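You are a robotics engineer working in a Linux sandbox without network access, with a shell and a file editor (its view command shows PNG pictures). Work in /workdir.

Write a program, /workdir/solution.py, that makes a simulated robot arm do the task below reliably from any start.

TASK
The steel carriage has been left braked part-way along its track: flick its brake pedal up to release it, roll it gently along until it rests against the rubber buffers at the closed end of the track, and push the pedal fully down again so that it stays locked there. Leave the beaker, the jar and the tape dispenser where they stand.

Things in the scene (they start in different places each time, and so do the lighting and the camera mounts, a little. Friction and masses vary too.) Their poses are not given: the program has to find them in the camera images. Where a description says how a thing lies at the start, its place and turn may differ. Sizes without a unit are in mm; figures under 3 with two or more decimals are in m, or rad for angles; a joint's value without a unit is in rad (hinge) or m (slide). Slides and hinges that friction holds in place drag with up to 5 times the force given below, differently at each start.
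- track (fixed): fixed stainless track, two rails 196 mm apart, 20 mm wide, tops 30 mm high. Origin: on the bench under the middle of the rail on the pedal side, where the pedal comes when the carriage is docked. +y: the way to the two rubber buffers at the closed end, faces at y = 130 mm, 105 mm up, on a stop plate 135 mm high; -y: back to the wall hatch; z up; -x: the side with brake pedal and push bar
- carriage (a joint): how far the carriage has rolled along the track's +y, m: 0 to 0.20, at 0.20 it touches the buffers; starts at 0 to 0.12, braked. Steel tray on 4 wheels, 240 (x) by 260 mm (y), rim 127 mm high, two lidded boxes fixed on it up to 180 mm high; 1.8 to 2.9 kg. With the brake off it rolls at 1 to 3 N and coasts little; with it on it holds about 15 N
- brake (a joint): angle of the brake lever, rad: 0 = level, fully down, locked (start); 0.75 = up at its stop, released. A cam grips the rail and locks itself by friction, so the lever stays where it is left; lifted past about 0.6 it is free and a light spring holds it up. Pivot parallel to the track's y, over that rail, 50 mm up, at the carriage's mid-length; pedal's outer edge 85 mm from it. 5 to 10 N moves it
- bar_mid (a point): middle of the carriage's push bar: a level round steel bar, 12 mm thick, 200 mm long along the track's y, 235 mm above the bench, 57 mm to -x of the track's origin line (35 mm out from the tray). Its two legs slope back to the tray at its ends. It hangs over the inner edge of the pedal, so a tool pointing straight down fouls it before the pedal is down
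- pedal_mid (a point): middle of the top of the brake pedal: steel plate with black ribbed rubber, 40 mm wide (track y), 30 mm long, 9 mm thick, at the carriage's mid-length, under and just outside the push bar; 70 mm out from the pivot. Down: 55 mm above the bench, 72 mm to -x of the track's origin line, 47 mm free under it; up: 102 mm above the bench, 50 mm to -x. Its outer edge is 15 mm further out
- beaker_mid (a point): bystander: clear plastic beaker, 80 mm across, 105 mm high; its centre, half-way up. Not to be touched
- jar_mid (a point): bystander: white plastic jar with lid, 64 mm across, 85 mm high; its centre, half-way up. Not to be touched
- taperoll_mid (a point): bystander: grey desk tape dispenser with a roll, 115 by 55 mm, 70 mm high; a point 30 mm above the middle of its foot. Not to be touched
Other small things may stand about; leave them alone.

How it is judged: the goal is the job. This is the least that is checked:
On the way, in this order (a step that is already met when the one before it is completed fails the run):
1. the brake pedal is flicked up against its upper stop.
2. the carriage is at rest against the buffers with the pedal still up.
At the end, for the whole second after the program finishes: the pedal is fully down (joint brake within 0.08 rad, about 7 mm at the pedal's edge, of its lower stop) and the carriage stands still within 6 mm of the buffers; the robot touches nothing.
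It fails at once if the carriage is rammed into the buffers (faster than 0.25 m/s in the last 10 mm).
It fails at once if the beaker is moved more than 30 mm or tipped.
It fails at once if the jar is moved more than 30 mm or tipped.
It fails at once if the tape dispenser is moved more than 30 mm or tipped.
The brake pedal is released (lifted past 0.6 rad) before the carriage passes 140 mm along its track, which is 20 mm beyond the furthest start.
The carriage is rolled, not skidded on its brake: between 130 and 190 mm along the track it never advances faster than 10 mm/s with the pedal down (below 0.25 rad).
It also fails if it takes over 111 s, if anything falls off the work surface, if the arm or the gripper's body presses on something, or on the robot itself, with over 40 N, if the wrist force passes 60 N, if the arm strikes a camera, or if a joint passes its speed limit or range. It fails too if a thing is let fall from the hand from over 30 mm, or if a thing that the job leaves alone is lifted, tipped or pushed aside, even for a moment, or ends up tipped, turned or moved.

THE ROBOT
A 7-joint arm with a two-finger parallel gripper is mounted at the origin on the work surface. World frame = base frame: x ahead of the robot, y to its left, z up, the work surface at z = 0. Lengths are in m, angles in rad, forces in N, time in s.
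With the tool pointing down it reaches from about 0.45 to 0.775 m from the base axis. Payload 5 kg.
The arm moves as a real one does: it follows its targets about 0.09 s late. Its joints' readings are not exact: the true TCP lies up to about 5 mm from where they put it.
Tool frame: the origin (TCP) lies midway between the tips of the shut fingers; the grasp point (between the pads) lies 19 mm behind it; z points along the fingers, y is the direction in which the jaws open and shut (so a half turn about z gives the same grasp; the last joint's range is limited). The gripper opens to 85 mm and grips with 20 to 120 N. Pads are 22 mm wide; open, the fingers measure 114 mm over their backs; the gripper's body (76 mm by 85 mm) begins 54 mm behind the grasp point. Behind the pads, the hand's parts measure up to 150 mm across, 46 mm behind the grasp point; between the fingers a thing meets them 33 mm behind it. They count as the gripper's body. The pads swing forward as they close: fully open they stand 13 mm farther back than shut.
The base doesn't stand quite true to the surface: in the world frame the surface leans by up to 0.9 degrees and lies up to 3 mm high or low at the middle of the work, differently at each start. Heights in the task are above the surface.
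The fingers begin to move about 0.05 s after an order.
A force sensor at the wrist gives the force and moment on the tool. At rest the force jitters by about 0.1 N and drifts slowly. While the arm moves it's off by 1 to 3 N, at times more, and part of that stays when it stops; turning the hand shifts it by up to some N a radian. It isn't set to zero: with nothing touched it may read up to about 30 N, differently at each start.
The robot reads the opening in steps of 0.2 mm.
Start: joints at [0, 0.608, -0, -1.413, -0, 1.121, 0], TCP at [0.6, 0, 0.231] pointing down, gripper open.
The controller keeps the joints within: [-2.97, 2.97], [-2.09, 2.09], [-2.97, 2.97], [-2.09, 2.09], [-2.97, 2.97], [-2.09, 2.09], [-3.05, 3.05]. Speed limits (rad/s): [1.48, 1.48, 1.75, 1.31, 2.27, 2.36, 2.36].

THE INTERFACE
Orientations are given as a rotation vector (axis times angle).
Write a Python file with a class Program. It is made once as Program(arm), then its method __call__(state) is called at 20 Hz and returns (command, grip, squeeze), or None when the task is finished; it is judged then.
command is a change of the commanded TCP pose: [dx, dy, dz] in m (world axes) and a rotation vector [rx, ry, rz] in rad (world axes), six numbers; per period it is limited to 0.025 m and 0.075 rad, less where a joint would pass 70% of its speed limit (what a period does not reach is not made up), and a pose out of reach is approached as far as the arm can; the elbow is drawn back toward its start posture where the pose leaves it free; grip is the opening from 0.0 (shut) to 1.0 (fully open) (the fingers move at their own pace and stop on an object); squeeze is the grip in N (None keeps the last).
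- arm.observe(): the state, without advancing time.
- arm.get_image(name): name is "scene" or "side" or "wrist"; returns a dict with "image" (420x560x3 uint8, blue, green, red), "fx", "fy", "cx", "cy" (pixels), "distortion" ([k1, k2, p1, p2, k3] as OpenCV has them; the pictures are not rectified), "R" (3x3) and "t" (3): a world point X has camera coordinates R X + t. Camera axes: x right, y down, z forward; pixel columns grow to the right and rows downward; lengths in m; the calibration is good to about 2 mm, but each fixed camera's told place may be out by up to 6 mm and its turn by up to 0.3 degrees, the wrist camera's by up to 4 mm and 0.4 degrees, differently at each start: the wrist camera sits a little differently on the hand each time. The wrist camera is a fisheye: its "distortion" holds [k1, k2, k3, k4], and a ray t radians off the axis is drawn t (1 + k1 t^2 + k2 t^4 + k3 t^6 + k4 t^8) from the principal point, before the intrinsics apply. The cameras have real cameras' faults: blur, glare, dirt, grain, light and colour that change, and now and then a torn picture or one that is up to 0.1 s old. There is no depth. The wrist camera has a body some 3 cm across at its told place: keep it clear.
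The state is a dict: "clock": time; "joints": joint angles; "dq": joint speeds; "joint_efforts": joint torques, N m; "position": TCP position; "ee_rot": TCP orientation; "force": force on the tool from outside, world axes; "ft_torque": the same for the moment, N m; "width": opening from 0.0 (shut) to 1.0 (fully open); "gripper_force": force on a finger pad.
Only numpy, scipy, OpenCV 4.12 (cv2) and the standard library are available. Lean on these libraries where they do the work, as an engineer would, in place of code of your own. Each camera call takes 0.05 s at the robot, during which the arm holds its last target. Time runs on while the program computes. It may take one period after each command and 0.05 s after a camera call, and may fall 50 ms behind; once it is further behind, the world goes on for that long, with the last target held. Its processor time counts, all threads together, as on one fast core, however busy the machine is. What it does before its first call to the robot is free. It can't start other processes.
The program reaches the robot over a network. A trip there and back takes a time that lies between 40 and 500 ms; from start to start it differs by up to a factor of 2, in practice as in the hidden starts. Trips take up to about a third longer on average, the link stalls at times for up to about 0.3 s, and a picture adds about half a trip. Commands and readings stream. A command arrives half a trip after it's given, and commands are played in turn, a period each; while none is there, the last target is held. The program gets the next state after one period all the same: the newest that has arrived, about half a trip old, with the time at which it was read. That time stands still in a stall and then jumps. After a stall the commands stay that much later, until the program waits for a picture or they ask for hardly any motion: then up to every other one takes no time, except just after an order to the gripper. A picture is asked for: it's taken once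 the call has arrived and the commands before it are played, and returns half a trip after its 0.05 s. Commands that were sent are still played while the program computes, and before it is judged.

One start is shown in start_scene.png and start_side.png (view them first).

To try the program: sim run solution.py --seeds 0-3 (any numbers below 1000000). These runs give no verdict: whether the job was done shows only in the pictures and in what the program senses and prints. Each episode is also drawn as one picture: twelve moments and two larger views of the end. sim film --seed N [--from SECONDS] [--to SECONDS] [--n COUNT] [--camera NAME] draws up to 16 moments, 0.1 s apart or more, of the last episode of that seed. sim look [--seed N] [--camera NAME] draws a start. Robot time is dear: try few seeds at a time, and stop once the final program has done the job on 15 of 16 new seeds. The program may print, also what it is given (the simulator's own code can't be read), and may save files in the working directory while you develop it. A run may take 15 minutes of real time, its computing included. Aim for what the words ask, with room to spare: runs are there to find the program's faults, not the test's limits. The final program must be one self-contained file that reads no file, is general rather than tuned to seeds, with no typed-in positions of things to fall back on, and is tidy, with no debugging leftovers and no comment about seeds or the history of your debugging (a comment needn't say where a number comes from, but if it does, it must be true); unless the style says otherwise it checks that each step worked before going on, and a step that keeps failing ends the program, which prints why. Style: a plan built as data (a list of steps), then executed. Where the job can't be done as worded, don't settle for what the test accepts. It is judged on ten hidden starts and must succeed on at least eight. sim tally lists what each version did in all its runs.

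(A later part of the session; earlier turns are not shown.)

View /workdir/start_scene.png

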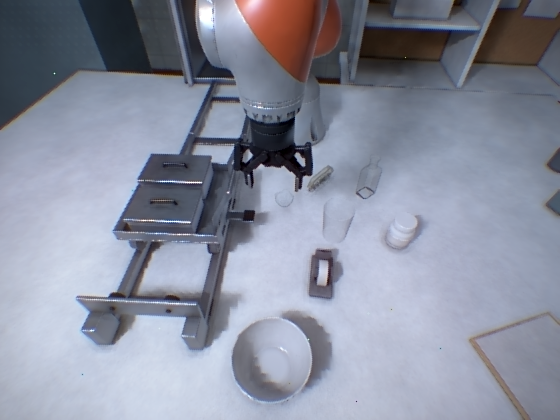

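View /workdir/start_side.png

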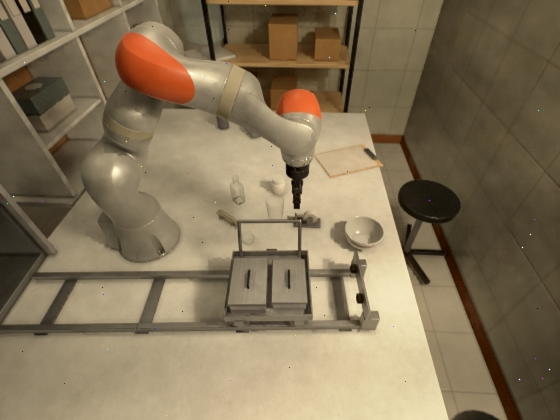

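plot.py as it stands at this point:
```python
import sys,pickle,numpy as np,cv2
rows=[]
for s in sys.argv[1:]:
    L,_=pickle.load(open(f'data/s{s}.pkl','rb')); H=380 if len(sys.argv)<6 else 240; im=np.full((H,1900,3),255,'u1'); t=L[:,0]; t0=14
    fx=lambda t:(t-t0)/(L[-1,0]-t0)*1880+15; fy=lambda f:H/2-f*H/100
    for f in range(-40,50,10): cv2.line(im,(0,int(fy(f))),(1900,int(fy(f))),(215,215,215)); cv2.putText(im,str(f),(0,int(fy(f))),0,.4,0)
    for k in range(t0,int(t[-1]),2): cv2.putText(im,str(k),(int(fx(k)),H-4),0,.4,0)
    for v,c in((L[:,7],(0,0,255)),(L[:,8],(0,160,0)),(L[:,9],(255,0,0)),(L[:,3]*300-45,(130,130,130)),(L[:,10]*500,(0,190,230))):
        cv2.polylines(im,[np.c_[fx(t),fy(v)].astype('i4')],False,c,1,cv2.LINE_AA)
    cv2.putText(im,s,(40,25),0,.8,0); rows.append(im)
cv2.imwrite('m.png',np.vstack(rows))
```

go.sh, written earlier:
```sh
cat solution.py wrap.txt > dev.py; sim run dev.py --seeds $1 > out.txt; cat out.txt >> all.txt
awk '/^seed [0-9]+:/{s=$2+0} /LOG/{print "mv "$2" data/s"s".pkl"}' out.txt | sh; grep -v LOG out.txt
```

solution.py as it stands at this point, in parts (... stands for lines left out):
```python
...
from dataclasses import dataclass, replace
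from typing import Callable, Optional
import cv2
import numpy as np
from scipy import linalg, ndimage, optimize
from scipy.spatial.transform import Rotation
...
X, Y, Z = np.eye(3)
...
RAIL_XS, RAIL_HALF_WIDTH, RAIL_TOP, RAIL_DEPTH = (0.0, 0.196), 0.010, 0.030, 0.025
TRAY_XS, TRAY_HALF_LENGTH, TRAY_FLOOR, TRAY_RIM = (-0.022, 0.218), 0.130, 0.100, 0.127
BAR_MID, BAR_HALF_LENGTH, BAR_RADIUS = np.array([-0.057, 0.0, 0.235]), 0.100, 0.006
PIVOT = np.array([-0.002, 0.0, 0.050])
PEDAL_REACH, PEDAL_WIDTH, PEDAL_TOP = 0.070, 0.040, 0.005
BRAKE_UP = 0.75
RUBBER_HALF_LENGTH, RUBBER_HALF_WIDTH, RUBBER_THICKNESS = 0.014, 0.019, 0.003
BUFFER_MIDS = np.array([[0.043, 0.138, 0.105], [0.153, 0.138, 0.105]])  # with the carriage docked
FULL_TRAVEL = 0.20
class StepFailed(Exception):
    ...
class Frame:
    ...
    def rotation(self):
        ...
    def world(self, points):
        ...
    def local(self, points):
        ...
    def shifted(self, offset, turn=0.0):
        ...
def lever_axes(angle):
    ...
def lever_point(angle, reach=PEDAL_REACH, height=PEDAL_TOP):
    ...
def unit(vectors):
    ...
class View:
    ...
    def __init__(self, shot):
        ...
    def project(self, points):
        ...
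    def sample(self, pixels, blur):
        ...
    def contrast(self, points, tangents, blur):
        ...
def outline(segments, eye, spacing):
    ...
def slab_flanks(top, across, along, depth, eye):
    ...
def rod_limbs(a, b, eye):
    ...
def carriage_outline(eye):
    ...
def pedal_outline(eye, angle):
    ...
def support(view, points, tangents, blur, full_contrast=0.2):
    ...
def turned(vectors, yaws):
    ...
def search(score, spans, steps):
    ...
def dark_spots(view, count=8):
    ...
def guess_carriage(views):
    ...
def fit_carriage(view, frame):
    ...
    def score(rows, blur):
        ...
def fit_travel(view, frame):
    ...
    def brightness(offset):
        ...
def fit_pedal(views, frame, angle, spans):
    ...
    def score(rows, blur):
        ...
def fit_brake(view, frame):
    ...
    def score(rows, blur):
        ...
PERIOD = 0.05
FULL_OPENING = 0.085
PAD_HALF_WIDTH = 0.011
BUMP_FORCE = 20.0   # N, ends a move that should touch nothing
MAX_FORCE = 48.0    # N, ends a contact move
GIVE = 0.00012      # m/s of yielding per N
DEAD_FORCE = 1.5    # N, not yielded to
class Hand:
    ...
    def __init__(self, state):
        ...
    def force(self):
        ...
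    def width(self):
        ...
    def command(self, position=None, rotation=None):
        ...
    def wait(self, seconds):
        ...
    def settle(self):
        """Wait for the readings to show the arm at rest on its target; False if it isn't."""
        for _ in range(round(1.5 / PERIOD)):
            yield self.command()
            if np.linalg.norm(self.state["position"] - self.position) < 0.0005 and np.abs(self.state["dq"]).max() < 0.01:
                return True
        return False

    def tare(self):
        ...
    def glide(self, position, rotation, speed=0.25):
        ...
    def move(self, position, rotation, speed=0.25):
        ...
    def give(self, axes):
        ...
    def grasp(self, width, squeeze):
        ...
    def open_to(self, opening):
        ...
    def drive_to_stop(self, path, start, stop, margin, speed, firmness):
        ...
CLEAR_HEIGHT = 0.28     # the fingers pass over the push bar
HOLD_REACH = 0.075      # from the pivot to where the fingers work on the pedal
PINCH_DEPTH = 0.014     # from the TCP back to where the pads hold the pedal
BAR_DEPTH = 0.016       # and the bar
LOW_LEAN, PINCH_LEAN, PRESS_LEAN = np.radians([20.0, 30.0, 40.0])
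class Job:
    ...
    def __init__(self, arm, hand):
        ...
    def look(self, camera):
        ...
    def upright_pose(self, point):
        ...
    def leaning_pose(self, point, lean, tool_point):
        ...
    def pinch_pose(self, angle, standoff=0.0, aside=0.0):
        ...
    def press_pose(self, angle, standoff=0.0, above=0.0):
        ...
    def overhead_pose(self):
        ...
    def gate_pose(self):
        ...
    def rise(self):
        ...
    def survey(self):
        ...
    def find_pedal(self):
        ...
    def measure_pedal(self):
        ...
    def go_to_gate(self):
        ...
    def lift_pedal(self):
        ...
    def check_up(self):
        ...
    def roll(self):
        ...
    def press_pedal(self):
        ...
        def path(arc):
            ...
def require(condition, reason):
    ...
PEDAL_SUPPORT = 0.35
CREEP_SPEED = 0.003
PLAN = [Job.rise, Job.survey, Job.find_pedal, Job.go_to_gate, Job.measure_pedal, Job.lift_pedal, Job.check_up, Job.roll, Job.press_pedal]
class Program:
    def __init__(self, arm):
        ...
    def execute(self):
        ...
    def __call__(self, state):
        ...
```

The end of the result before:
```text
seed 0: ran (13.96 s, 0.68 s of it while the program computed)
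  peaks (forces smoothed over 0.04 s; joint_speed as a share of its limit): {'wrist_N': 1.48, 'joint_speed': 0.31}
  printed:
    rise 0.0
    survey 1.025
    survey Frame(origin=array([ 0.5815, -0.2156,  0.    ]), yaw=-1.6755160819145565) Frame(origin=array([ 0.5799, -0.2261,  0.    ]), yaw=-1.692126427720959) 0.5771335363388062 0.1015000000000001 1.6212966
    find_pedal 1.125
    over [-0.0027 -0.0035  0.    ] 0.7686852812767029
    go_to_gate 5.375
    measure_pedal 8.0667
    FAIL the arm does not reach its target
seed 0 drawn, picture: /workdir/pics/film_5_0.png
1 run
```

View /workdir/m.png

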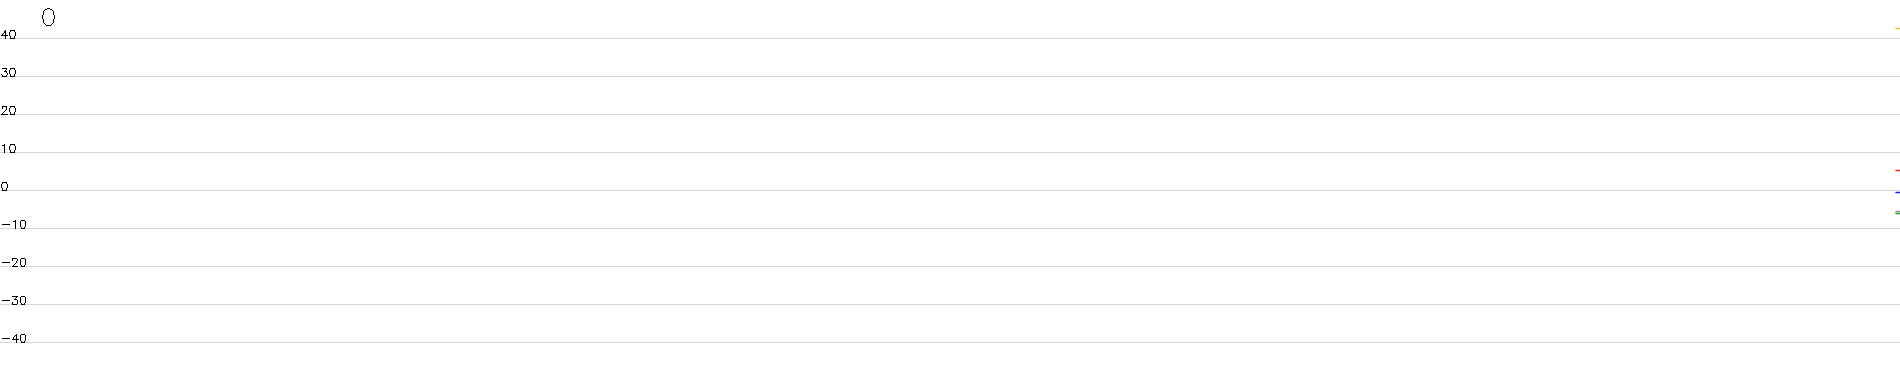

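```bash
cd /workdir; cat > tab.py <<'E'
import sys,pickle,numpy as np
np.set_printoptions(precision=1,suppress=True,linewidth=200)
L,_=pickle.load(open(f'data/s{sys.argv[1]}.pkl','rb'))
for l in L[(L[:,0]>float(sys.argv[2]))&(L[:,0]<float(sys.argv[3]))][::int(sys.argv[4])]: print('%.2f'%l[0],l[1:4]*1e3,(l[4:7]-l[1:4])*1e3,l[7:10],'%.1f %.1f'%(l[10]*1e3,l[11]),(l[15:]*1000).round() if len(sys.argv)>5 else '')
E
python3 tab.py 0 2 14 4 j
```

```text
2.72 [-216.3   -7.7  330. ] [ 3.3 -1.3 -1.5] [-0.3  0.2 -0.4] 85.0 0.0 [    0.   527.    -0. -1281.     0.  1334.     0.]
2.92 [-215.9   -7.9  329.8] [ 24.7  -9.8 -11.6] [-1.2  1.   0. ] 85.0 0.0 [   -1.   526.    -0. -1282.     0.  1334.    -0.]
3.12 [-202.4  -13.2  323.4] [ 43.5 -17.3 -20.4] [-1.   0.3 -0.1] 85.0 0.0 [  -18.   514.    -6. -1317.     3.  1310.    -9.]
3.33 [-174.8  -24.1  310.5] [ 46.6 -18.6 -21.9] [ 0.5  1.3 -0.3] 85.0 0.0 [  -54.   492.   -20. -1384.    10.  1265.   -27.]
3.52 [-142.1  -37.2  295.1] [ 31.2 -12.5 -14.7] [ 0.1  0.7 -0.9] 85.0 0.0 [  -99.   473.   -35. -1454.    17.  1215.   -52.]
3.73 [-117.   -47.2  283.4] [ 7.  -2.8 -3.4] [ 1.1 -0.5 -0.6] 85.0 0.0 [ -136.   463.   -46. -1502.    22.  1178.   -72.]
3.92 [-110.  -50.  280.] [-0.  0. -0.] [ 0.1  0.3 -0.2] 85.0 0.0 [ -148.   460.   -47. -1514.    22.  1168.   -78.]
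4.12 [-110.  -50.  280.] [-0.  0.  0.] [-0.1  0.4 -0. ] 85.0 0.0 [ -151.   460.   -43. -1514.    21.  1168.   -77.]
4.33 [-110.  -50.  280.] [-0.  0. -0.] [-0.1  0.4 -0.2] 85.0 0.0 [ -153.   460.   -40. -1514.    19.  1168.   -76.]
4.53 [-110.  -50.  280.] [0. 0. 0.] [-0.2  0.4 -0. ] 85.0 0.0 [ -155.   460.   -38. -1514.    18.  1168.   -74.]
4.72 [-110.  -50.  280.] [-0.  0.  0.] [-0.2  0.5 -0.1] 85.0 0.0 [ -157.   460.   -35. -1514.    17.  1168.   -74.]
4.92 [-110.  -50.  280.] [-0.  0.  0.] [-0.1  0.4 -0.1] 85.0 0.0 [ -159.   460.   -33. -1514.    16.  1168.   -73.]
5.12 [-110.  -50.  280.] [-0.  0.  0.] [-0.1  0.3 -0.1] 85.0 0.0 [ -160.   460.   -30. -1514.    15.  1168.   -72.]
5.33 [-110.  -50.  280.] [-0.  0. -0.] [-0.1  0.5 -0. ] 85.0 0.0 [ -162.   460.   -28. -1514.    14.  1168.   -71.]
5.82 [-107.3  -46.5  280. ] [-1.   0.9  0. ] [-0.2  0.5  0. ] 85.0 0.0 [ -164.   460.   -25. -1514.    12.  1168.   -70.]
6.02 [-107.7  -46.2  280. ] [-3.5  3.1 -0. ] [-0.2  0.2 -0. ] 85.0 0.0 [ -164.   462.   -22. -1511.     9.  1170.   -78.]
6.21 [-109.7  -44.5  280. ] [-5.9  5.2 -0. ] [ 0.6 -0.2 -0. ] 85.0 0.0 [ -162.   472.   -12. -1497.    -8.  1185.  -118.]
6.42 [-113.5  -41.   280. ] [-7.5  6.6 -0. ] [ 0.1 -1.7 -0.7] 85.0 0.0 [ -155.   490.     5. -1470.   -41.  1211.  -197.]
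6.62 [-118.5  -36.6  280. ] [-8.6  7.6 -0. ] [-0.1 -1.8 -0.5] 85.0 0.0 [ -143.   512.    25. -1437.   -84.  1241.  -301.]
6.81 [-124.1  -31.7  280. ] [-9.5  8.4  0. ] [ 0.9 -2.2 -0.8] 85.0 0.0 [ -127.   535.    45. -1405.  -132.  1271.  -419.]
7.01 [-130.5  -26.   280. ] [-9.7  8.5  0. ] [ 1.1 -3.4 -0.5] 85.0 0.0 [ -106.   557.    64. -1375.  -187.  1297.  -556.]
7.22 [-137.4  -20.   280. ] [-9.   7.9  0. ] [ 0.8 -4.6 -0.9] 85.0 0.0 [  -81.   577.    82. -1351.  -244.  1317.  -704.]
7.42 [-143.7  -14.4  280. ] [-8.   7.1  0. ] [ 2.2 -5.8 -0.5] 85.0 0.0 [  -56.   591.    94. -1337.  -296.  1326.  -845.]
7.62 [-149.5   -9.3  280. ] [-6.6  5.8  0. ] [ 3.  -5.5 -1.2] 85.0 0.0 [  -33.   600.   101. -1330.  -341.  1326.  -975.]
7.81 [-154.2   -5.2  280. ] [-4.8  4.3  0. ] [ 3.5 -5.5 -0.9] 85.0 0.0 [  -12.   605.   103. -1330.  -375.  1321. -1083.]
8.02 [-157.9   -1.9  280. ] [-2.1  1.9  0. ] [ 4.7 -6.3 -0.6] 85.0 0.0 [    7.   606.    98. -1332.  -397.  1312. -1171.]
8.22 [-159.8   -0.2  280. ] [  3.8  -3.5 -11. ] [ 4.6 -6.6 -0.3] 85.0 0.0 [   22.   606.    87. -1334.  -403.  1305. -1219.]
8.42 [-158.6   -1.3  275.9] [ 12.5 -11.6 -34.5] [ 4.6 -6.2  1.1] 85.0 0.0 [   33.   606.    68. -1346.  -396.  1290. -1229.]
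8.62 [-151.2   -8.1  255.4] [ 18.  -16.9 -50. ] [ 5.6 -5.5 -0. ] 85.0 0.0 [   36.   607.    48. -1399.  -392.  1233. -1224.]
8.82 [-139.5  -19.   223. ] [ 19.2 -18.1 -53.5] [ 4.3 -6.2 -1.2] 85.0 0.0 [   34.   615.    25. -1476.  -395.  1145. -1213.]
9.02 [-126.3  -31.3  186.2] [ 15.9 -15.  -44.3] [ 5.2 -6.6 -0.3] 85.0 0.0 [   32.   633.     0. -1553.  -401.  1047. -1199.]
9.22 [-114.7  -42.3  153.7] [  8.2  -7.7 -22.9] [ 5.9 -6.8 -1.7] 85.0 0.0 [   31.   657.   -23. -1613.  -408.   961. -1186.]
9.42 [-107.5  -49.1  133.9] [ 1.1 -0.9 -3.1] [ 5.5 -6.6 -1.2] 85.0 0.0 [   34.   675.   -42. -1646.  -411.   908. -1180.]
9.61 [-106.4  -50.   130.8] [-0.  0.  0.] [ 5.1 -5.9 -0.5] 85.0 0.0 [   40.   679.   -53. -1651.  -405.   898. -1184.]
9.82 [-106.4  -50.   130.8] [0. 0. 0.] [ 5.1 -6.  -0.6] 85.0 0.0 [   46.   679.   -62. -1651.  -398.   896. -1189.]
10.02 [-106.4  -50.   130.8] [ 0.  0. -0.] [ 5.2 -6.2 -0.5] 85.0 0.0 [   52.   679.   -71. -1651.  -391.   894. -1194.]
10.22 [-106.4  -50.   130.8] [ 0. -0. -0.] [ 5.2 -6.1 -0.6] 85.0 0.0 [   58.   679.   -79. -1651.  -385.   893. -1198.]
10.42 [-106.4  -50.   130.8] [ 0. -0.  0.] [ 5.2 -6.1 -0.4] 85.0 0.0 [   64.   680.   -87. -1651.  -379.   891. -1203.]
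10.62 [-106.4  -50.   130.8] [0. 0. 0.] [ 5.1 -6.1 -0.5] 85.0 0.0 [   69.   680.   -94. -1651.  -373.   890. -1207.]
10.82 [-106.4  -50.   130.8] [0. 0. 0.] [ 5.1 -6.1 -0.5] 85.0 0.0 [   74.   680.  -101. -1651.  -368.   889. -1211.]
11.02 [-106.4  -50.   130.8] [ 0. -0. -0.] [ 5.1 -6.  -0.6] 85.0 0.0 [   79.   681.  -107. -1651.  -363.   888. -1214.]
11.22 [-106.4  -50.   130.8] [-0.  0.  0.] [ 5.1 -6.2 -0.7] 85.0 0.0 [   83.   681.  -113. -1651.  -359.   887. -1218.]
11.42 [-106.4  -50.   130.8] [-0.  0.  0.] [ 5.3 -6.1 -0.5] 85.0 0.0 [   87.   681.  -119. -1651.  -354.   886. -1221.]
11.62 [-106.4  -50.   130.8] [0. 0. 0.] [ 5.1 -6.1 -0.6] 85.0 0.0 [   90.   682.  -124. -1651.  -350.   885. -1224.]
11.81 [-106.4  -50.   130.8] [-0.  0.  0.] [ 5.1 -6.1 -0.5] 85.0 0.0 [   94.   682.  -128. -1651.  -347.   884. -1227.]
12.02 [-106.4  -50.   130.8] [0. 0. 0.] [ 5.1 -6.  -0.6] 85.0 0.0 [   97.   682.  -133. -1651.  -343.   884. -1229.]
12.22 [-106.4  -50.   130.8] [-0.  0.  0.] [ 5.  -6.1 -0.6] 85.0 0.0 [  100.   682.  -137. -1651.  -340.   883. -1232.]
12.42 [-106.4  -50.   130.8] [-0.  0.  0.] [ 5.1 -6.1 -0.6] 85.0 0.0 [  103.   683.  -141. -1651.  -337.   882. -1234.]
```

```bash
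cd /workdir; python3 - <<'E'
s=open('solution.py').read()
s=s.replace('''            if np.linalg.norm(self.state["position"] - self.position) < 0.0005 and np.abs(self.state["dq"]).max() < 0.01:
''','''            turn_left = (Rotation.from_rotvec(self.state["ee_rot"]) * self.rotation.inv()).magnitude()
            if np.linalg.norm(self.state["position"] - self.position) < 0.0003 and turn_left < 0.002:
''')
open('solution.py','w').write(s)
E
grep -c turn_left solution.py; sh go.sh 0-0; python3 plot.py 0
```

View /workdir/m.png

```text
2
seed 0: ran (67.73 s, 1.14 s of it while the program computed)
  peaks (forces smoothed over 0.04 s; joint_speed as a share of its limit): {'wrist_N': 27.97, 'joint_speed': 0.51}
  printed:
    rise 0.0
    survey 1.025
    survey Frame(origin=array([ 0.5815, -0.2156,  0.    ]), yaw=-1.6755160819145565) Frame(origin=array([ 0.5799, -0.2261,  0.    ]), yaw=-1.692126427720959) 0.5771335363388062 0.1015000000000001 1.6212966
    find_pedal 1.125
    over [-0.0027 -0.0035  0.    ] 0.7686867117881775
    go_to_gate 3.875
    measure_pedal 6.5667
    close [0.0052 0.0018 0.0001] 0.4424196779727936 (0.0023827171325684904, 0.00047197079658510034, 0.4215437173843384)
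    lift_pedal 10.5917
    centred [-0.0722  0.0001  0.0368] 0.038642154566744726
    lifted 0.750619205636647
    check_up 25.375
    up (0.6981683349609382, -0.001602813720703109, 0.5672147274017334)
    roll 29.3833
    centred [-0.0592  0.      0.219 ] 0.010988290398126464
    rolled 0.10271954289685031 0.1015000000000001 [-0.0584  0.1047  0.2189]
    up (0.7142497396469123, -0.0015392224788665612, 0.5787327289581299)
    side 0.636586606502533 (-0.0004999999999999831, 1.4825518)
    press_pedal 46.4333
    pressed -0.07186725186199816
    down (-0.004535989761352388, -6.405973434446507e-05, 0.4007878601551056)
seed 0 drawn, picture: /workdir/pics/film_6_0.png
1 run
```

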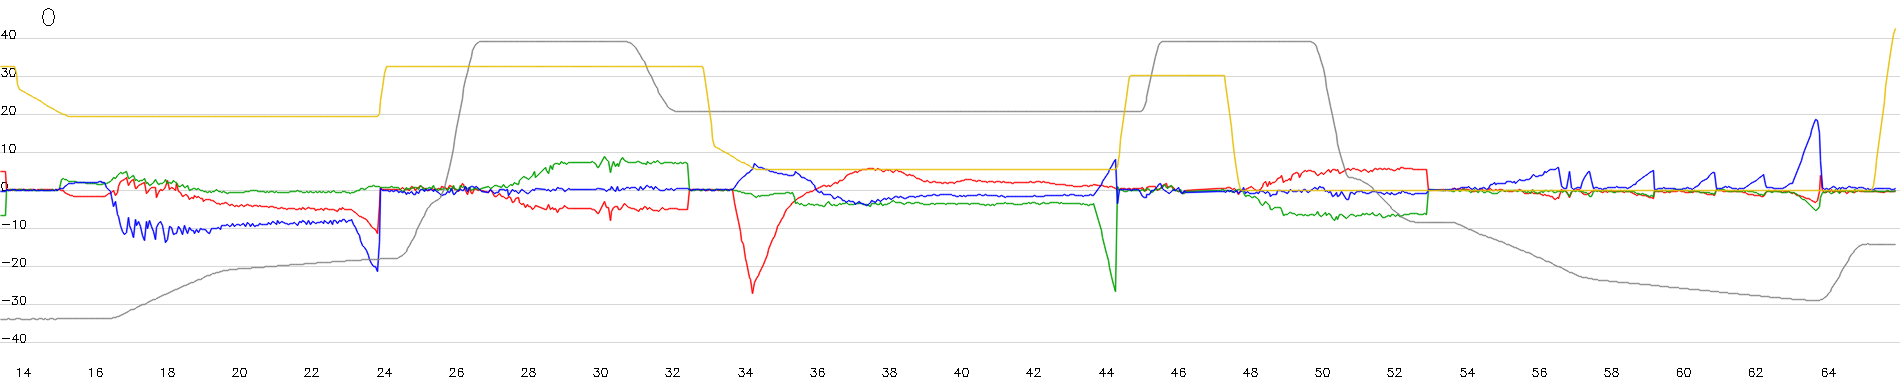

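View /workdir/pics/film_6_0.png

```bash
cd /workdir; cat > show.py <<'E'
import sys,pickle
from solution import *
L,I=pickle.load(open(f'data/s{sys.argv[1]}.pkl','rb'))
W=[x for x in I if x[0]=='wrist'][1:]; J=[]
for n,im,st,c in W:
    i=im['image']; i=(255*(i/np.percentile(i,99.5)).clip(0,1)**.7).astype('u1')[40:380,100:500]
    J.append(cv2.resize(i,None,fx=1.2,fy=1.2,interpolation=cv2.INTER_CUBIC))
while len(J)%4: J.append(J[0]*0)
cv2.imwrite('m2.png',np.vstack([np.hstack(J[k:k+4]) for k in range(0,len(J),4)]))
E
python3 show.py 0; python3 tab.py 0 22.8 24.2 3; echo; python3 tab.py 0 33.4 36 4; echo; python3 tab.py 0 43.4 44.8 2; echo;  python3 tab.py 0 54 64.2 4
```

View /workdir/m2.png

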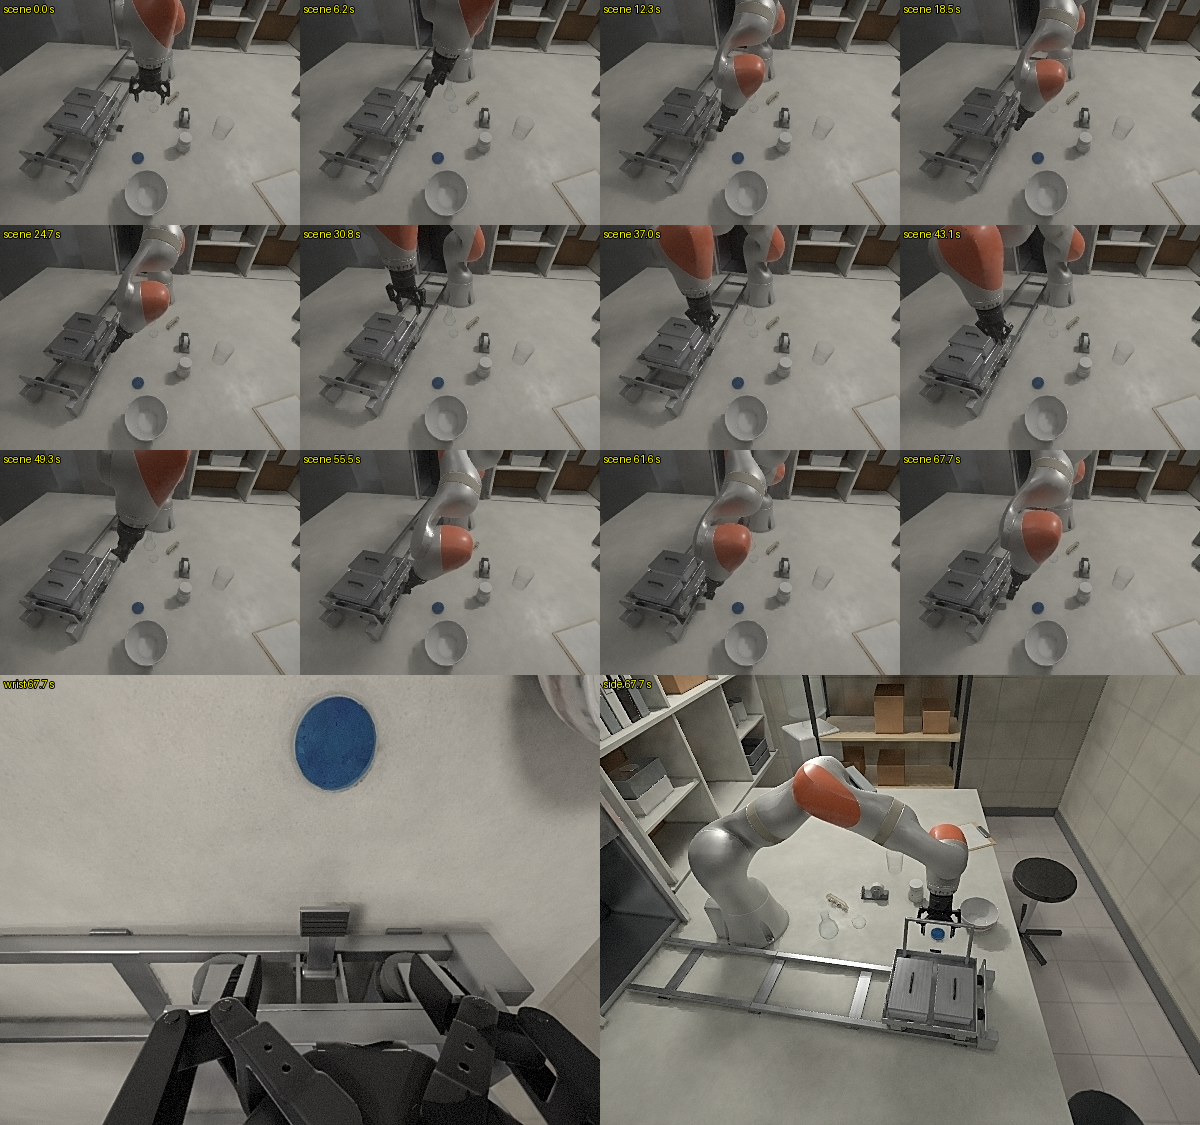

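```text
22.83 [-50.7   0.2  87. ] [1.3 0.2 1.3] [-5.2 -0.2 -8. ] 38.6 54.8 
22.98 [-50.4   0.2  87.4] [1.3 0.2 1.3] [-5.  -0.7 -7.9] 38.6 54.8 
23.13 [-50.1   0.2  87.7] [1.3 0.2 1.3] [-5.  -0.4 -7.8] 38.6 54.8 
23.28 [-49.7   0.2  88.1] [1.3 0.2 1.2] [-5.1 -0.8 -8.2] 38.6 54.8 
23.43 [-49.5   0.2  88.3] [1.4 0.2 1.3] [ -6.   -0.4 -10. ] 38.6 54.8 
23.58 [-49.3   0.2  88.5] [1.6 0.2 1.4] [ -7.    0.3 -13.4] 38.6 54.5 
23.73 [-49.1   0.2  88.7] [1.8 0.2 1.5] [ -7.8   0.5 -15.8] 38.6 54.3 
23.88 [-49.    0.2  88.9] [1.6 0.2 1.3] [ -9.5   0.9 -19.5] 38.6 54.0 
24.03 [-48.7   0.2  89.1] [1.4 0.2 1.1] [-11.3   0.9 -21.5] 38.6 53.9 
24.18 [-47.4   0.3  90.2] [0.  0.  0.1] [ 0.2  0.6 -0.1] 54.2 0.0 

33.43 [-57.  -0. 219.] [-0.  0. -0.] [0.1 0.1 0.2] 22.3 0.0 
33.63 [-57.  -0. 219.] [-0.  0. -0.] [-0. -0.  0.] 20.1 0.0 
33.83 [-57.  -0. 219.] [-0.  0. -0.] [0.  0.1 0.1] 18.1 0.0 
34.03 [-57.4  -0.  219. ] [ 0.3  0.  -0. ] [-8.4 -0.4  2.2] 15.7 4.4 
34.23 [-58.2   0.  219. ] [ 0.8 -0.  -0. ] [-18.1  -0.8   3.9] 13.7 9.2 
34.43 [-59.    0.  219.1] [ 1.1 -0.  -0.1] [-27.1  -1.3   5.5] 11.5 13.9 
34.63 [-59.1   0.  219.1] [ 0.7 -0.  -0.1] [-21.8  -1.6   5.8] 11.0 30.1 
34.83 [-59.2   0.  219.1] [ 0.4 -0.  -0.1] [-17.1  -1.3   5.5] 11.0 30.0 
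35.02 [-59.3   0.  219.1] [ 0.2 -0.  -0.1] [-12.1  -1.    4.7] 11.0 29.9 
35.23 [-59.4   0.  219.1] [ 0.1  0.6 -0.1] [-7.7 -0.9  4.2] 11.0 29.8 
35.43 [-59.5   0.  219.1] [ 0.1  3.  -0. ] [-4.5 -0.7  3.9] 11.0 29.8 
35.62 [-59.5   0.1 219.1] [0.1 6.9 0. ] [-2.7 -3.6  5. ] 11.0 29.9 
35.83 [-59.5   1.9 219.1] [ 0.1 10.7  0.1] [-1.6 -4.1  3.2] 11.0 29.7 

43.43 [-58.3 101.1 218.7] [-0.1  1.7  0.2] [ 0.9 -3.6 -1.5] 11.0 29.4 
43.53 [-58.2 101.4 218.7] [-0.1  1.7  0.2] [ 1.  -3.7 -1.5] 11.0 29.4 
43.62 [-58.2 101.7 218.7] [-0.1  1.7  0.2] [ 1.1 -3.7 -1.5] 11.0 29.4 
43.73 [-58.2 102.  218.7] [-0.1  1.7  0.2] [ 0.9 -3.9 -1.4] 11.0 29.4 
43.83 [-58.2 102.3 218.7] [-0.1  1.7  0.2] [ 1.1 -3.7 -1.4] 11.0 29.4 
43.88 [-58.2 102.4 218.7] [-0.1  1.9  0.2] [ 1.3 -3.6 -1.6] 11.0 29.4 
44.02 [-58.2 102.7 218.7] [-0.1  1.9  0.2] [ 1.2 -8.1  0.4] 11.0 29.6 
44.13 [-58.2  -0.  218.7] [-0.1  2.   0.2] [  1.2 -12.6   2.2] 11.0 29.8 
44.23 [-58.2   0.1 218.7] [-0.1  2.   0.2] [  1.  -16.6   3.9] 11.0 30.0 
44.33 [-58.2   0.1 218.7] [-0.1  1.9  0.2] [  0.8 -20.4   5.4] 11.0 30.2 
44.43 [-58.2   0.2 218.7] [-0.1  1.8  0.2] [  0.6 -24.8   7.3] 11.0 30.4 
44.53 [-58.2   0.3 218.7] [-0.1  1.7  0.2] [ 0.1  0.8 -3.6] 12.3 0.1 
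44.63 [-58.3   2.  218.9] [-0.  0.  0.] [0.5 0.  0.1] 26.7 0.0 
44.73 [-58.4   2.  218.9] [-0.  0.  0.] [ 0.3 -0.3  0. ] 41.6 0.0 

54.02 [-45.   -0.  119.5] [-0.   0.  -4.4] [-0.  -0.3  0.4] 0.0 0.0 
54.23 [-45.   -0.  116.5] [-0.   0.  -4.4] [ 0.  -0.2  0.6] 0.0 0.0 
54.42 [-45.   -0.  113.5] [-1.8  0.  -3.8] [-0.5  0.   0.6] 0.0 0.0 
54.62 [-46.   -0.  110.8] [-2.8  0.  -3.4] [ 0.4 -0.2  0.5] 0.0 0.0 
54.83 [-47.9  -0.  108.6] [-2.8  0.  -3.5] [ 0.1 -0.3  0.4] 0.0 0.0 
55.02 [-49.7   0.  106.4] [-2.8 -0.  -3.9] [ 0.1 -0.9  1.4] 0.0 0.6 
55.23 [-51.6   0.  103.8] [-2.5 -0.  -3.9] [-0.1 -0.2  1.8] 0.0 0.6 
55.42 [-53.4   0.  101.3] [-2.4 -0.  -4. ] [-0.3 -0.1  2.1] -0.0 0.6 
55.62 [-55.    0.   98.6] [-2.2 -0.  -4.1] [-0.1 -0.4  2.2] -0.0 0.6 
55.83 [-56.5   0.1  96. ] [-2.1 -0.1 -4.2] [-0.9 -0.4  2.6] -0.0 0.9 
56.02 [-58.    0.1  93.3] [-1.9 -0.1 -4.3] [-0.8  0.   3.7] -0.0 1.1 
56.23 [-59.3   0.1  90.5] [-1.7 -0.1 -4.4] [-0.8 -0.8  3.7] -0.0 1.4 
56.42 [-60.6   0.1  87.7] [-1.6 -0.1 -4.5] [-1.5 -0.2  4.7] -0.0 1.6 
56.62 [-61.8   0.1  84.8] [-1.4 -0.2 -4.6] [-2.3 -0.6  5.4] -0.0 1.8 
56.83 [-62.8   0.1  81.8] [-1.2 -0.2 -4.7] [ 0.2 -0.2  1.1] -0.0 0.0 
57.02 [-63.7  -0.1  78.6] [-1.  -0.  -4.1] [-1.4 -1.2  3.4] 0.0 1.1 
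57.22 [-64.4  -0.1  75.7] [-0.7  0.  -3. ] [-0.  -0.4  0.3] 0.0 0.0 
57.42 [-64.9  -0.1  73.5] [-0.4  0.  -1.9] [-0.8 -0.4  2.2] 0.0 0.8 
57.62 [-65.2  -0.   72.3] [-0.3 -0.  -1.5] [-1.  -1.7  4.8] -0.0 2.2 
57.83 [-65.4  -0.1  71.2] [-0.2  0.  -1. ] [-0.2 -0.3  0.7] 0.0 0.0 
58.02 [-65.5  -0.1  70.5] [-0.2  0.  -0.9] [-0.5 -0.2  0.5] 0.0 0.0 
58.23 [-65.6  -0.1  69.9] [-0.2  0.  -0.9] [-0.2 -0.5  0.6] 0.0 0.0 
58.42 [-65.7  -0.1  69.2] [-0.2  0.  -0.9] [-0.4 -0.3  0.7] 0.0 0.0 
58.62 [-65.8  -0.1  68.6] [-0.1  0.  -0.9] [-0.5 -0.4  0.6] 0.0 0.0 
58.83 [-66.   -0.1  68. ] [-0.1 -0.  -1. ] [-1.  -0.4  1.4] 0.0 0.4 
59.02 [-66.1  -0.1  67.4] [-0.1 -0.  -1. ] [-1.2 -1.1  2.9] 0.0 1.1 
59.23 [-66.2  -0.   66.9] [-0.1 -0.  -1.1] [-1.6 -1.4  4.1] -0.0 1.7 
59.42 [-66.3  -0.   66.3] [-0.1 -0.1 -1.1] [-0.3 -0.1  0.2] 0.0 0.0 
59.62 [-66.3  -0.1  65.5] [-0.1  0.  -0.9] [-0.5 -0.1  0.4] 0.0 0.0 
59.83 [-66.4  -0.1  64.8] [-0.1  0.  -0.9] [-0.5 -0.4  0.5] 0.0 0.0 
60.02 [-66.5  -0.1  64.2] [-0.1  0.  -0.9] [-0.3  0.1  0.1] 0.0 0.0 
60.23 [-66.5  -0.1  63.6] [-0.1  0.  -0.9] [-0.5 -0.1  0.4] 0.0 0.0 
60.42 [-66.6  -0.1  63. ] [-0.1  0.  -1. ] [-0.4 -0.6  0.4] 0.0 0.0 
60.62 [-66.6  -0.1  62.3] [-0.1  0.  -1. ] [-0.5 -0.3  1.3] 0.0 0.5 
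60.83 [-66.7  -0.1  61.7] [-0. -0. -1.] [-0.9 -0.7  2.9] 0.0 1.1 
61.02 [-66.8  -0.   61.2] [ 0.  -0.  -1.1] [-1.2 -0.9  4.5] -0.0 1.8 
61.23 [-66.8  -0.1  60.4] [-0.1  0.  -1. ] [-0.   0.   0.5] 0.0 0.0 
61.42 [-66.8  -0.1  59.7] [-0.   0.  -0.9] [-0.1 -0.3  0.7] 0.0 0.0 
61.62 [-66.8  -0.1  59.1] [-0.1  0.  -0.9] [-0.4 -0.2  0.3] 0.0 0.0 
61.83 [-66.9  -0.1  58.5] [-0.   0.  -0.9] [-0.5 -0.3  0.3] 0.0 0.0 
62.02 [-66.9  -0.1  57.9] [-0.  -0.  -0.9] [-1.1 -0.3  1.1] 0.0 0.4 
62.23 [-67.   -0.1  57.4] [ 0. -0. -1.] [-1.4 -0.8  2.5] 0.0 1.0 
62.42 [-67.   -0.1  56.8] [ 0. -0. -1.] [-1.8 -1.6  4. ] -0.0 1.6 
62.62 [-67.   -0.1  56.1] [-0.   0.  -0.9] [-0.4 -0.5  0.6] 0.0 0.0 
62.83 [-67.   -0.1  55.5] [-0.   0.  -0.9] [-0.4 -0.4  0.3] 0.0 0.0 
63.02 [-67.   -0.1  54.9] [-0.   0.  -0.9] [-0.4 -0.7  0.7] 0.0 0.0 
63.23 [-67.   -0.1  54.3] [ 0.   0.  -0.9] [-0.8 -0.6  1.7] 0.0 0.6 
63.42 [-67.1  -0.   53.9] [ 0.  -0.1 -1.1] [-1.5 -1.8  6.4] -0.0 2.8 
63.62 [-67.1   0.   53.5] [ 0.  -0.1 -1.3] [-2.2 -3.1 11.6] -0.0 5.5 
63.83 [-67.    0.1  53.1] [-1.8 -0.2  2.3] [-3.1 -4.8 17.2] -0.0 8.2 
64.03 [-67.3  -0.   53.7] [-6.3 -0.1  9.9] [ 3.7 -2.   7.7] -0.0 3.6
```

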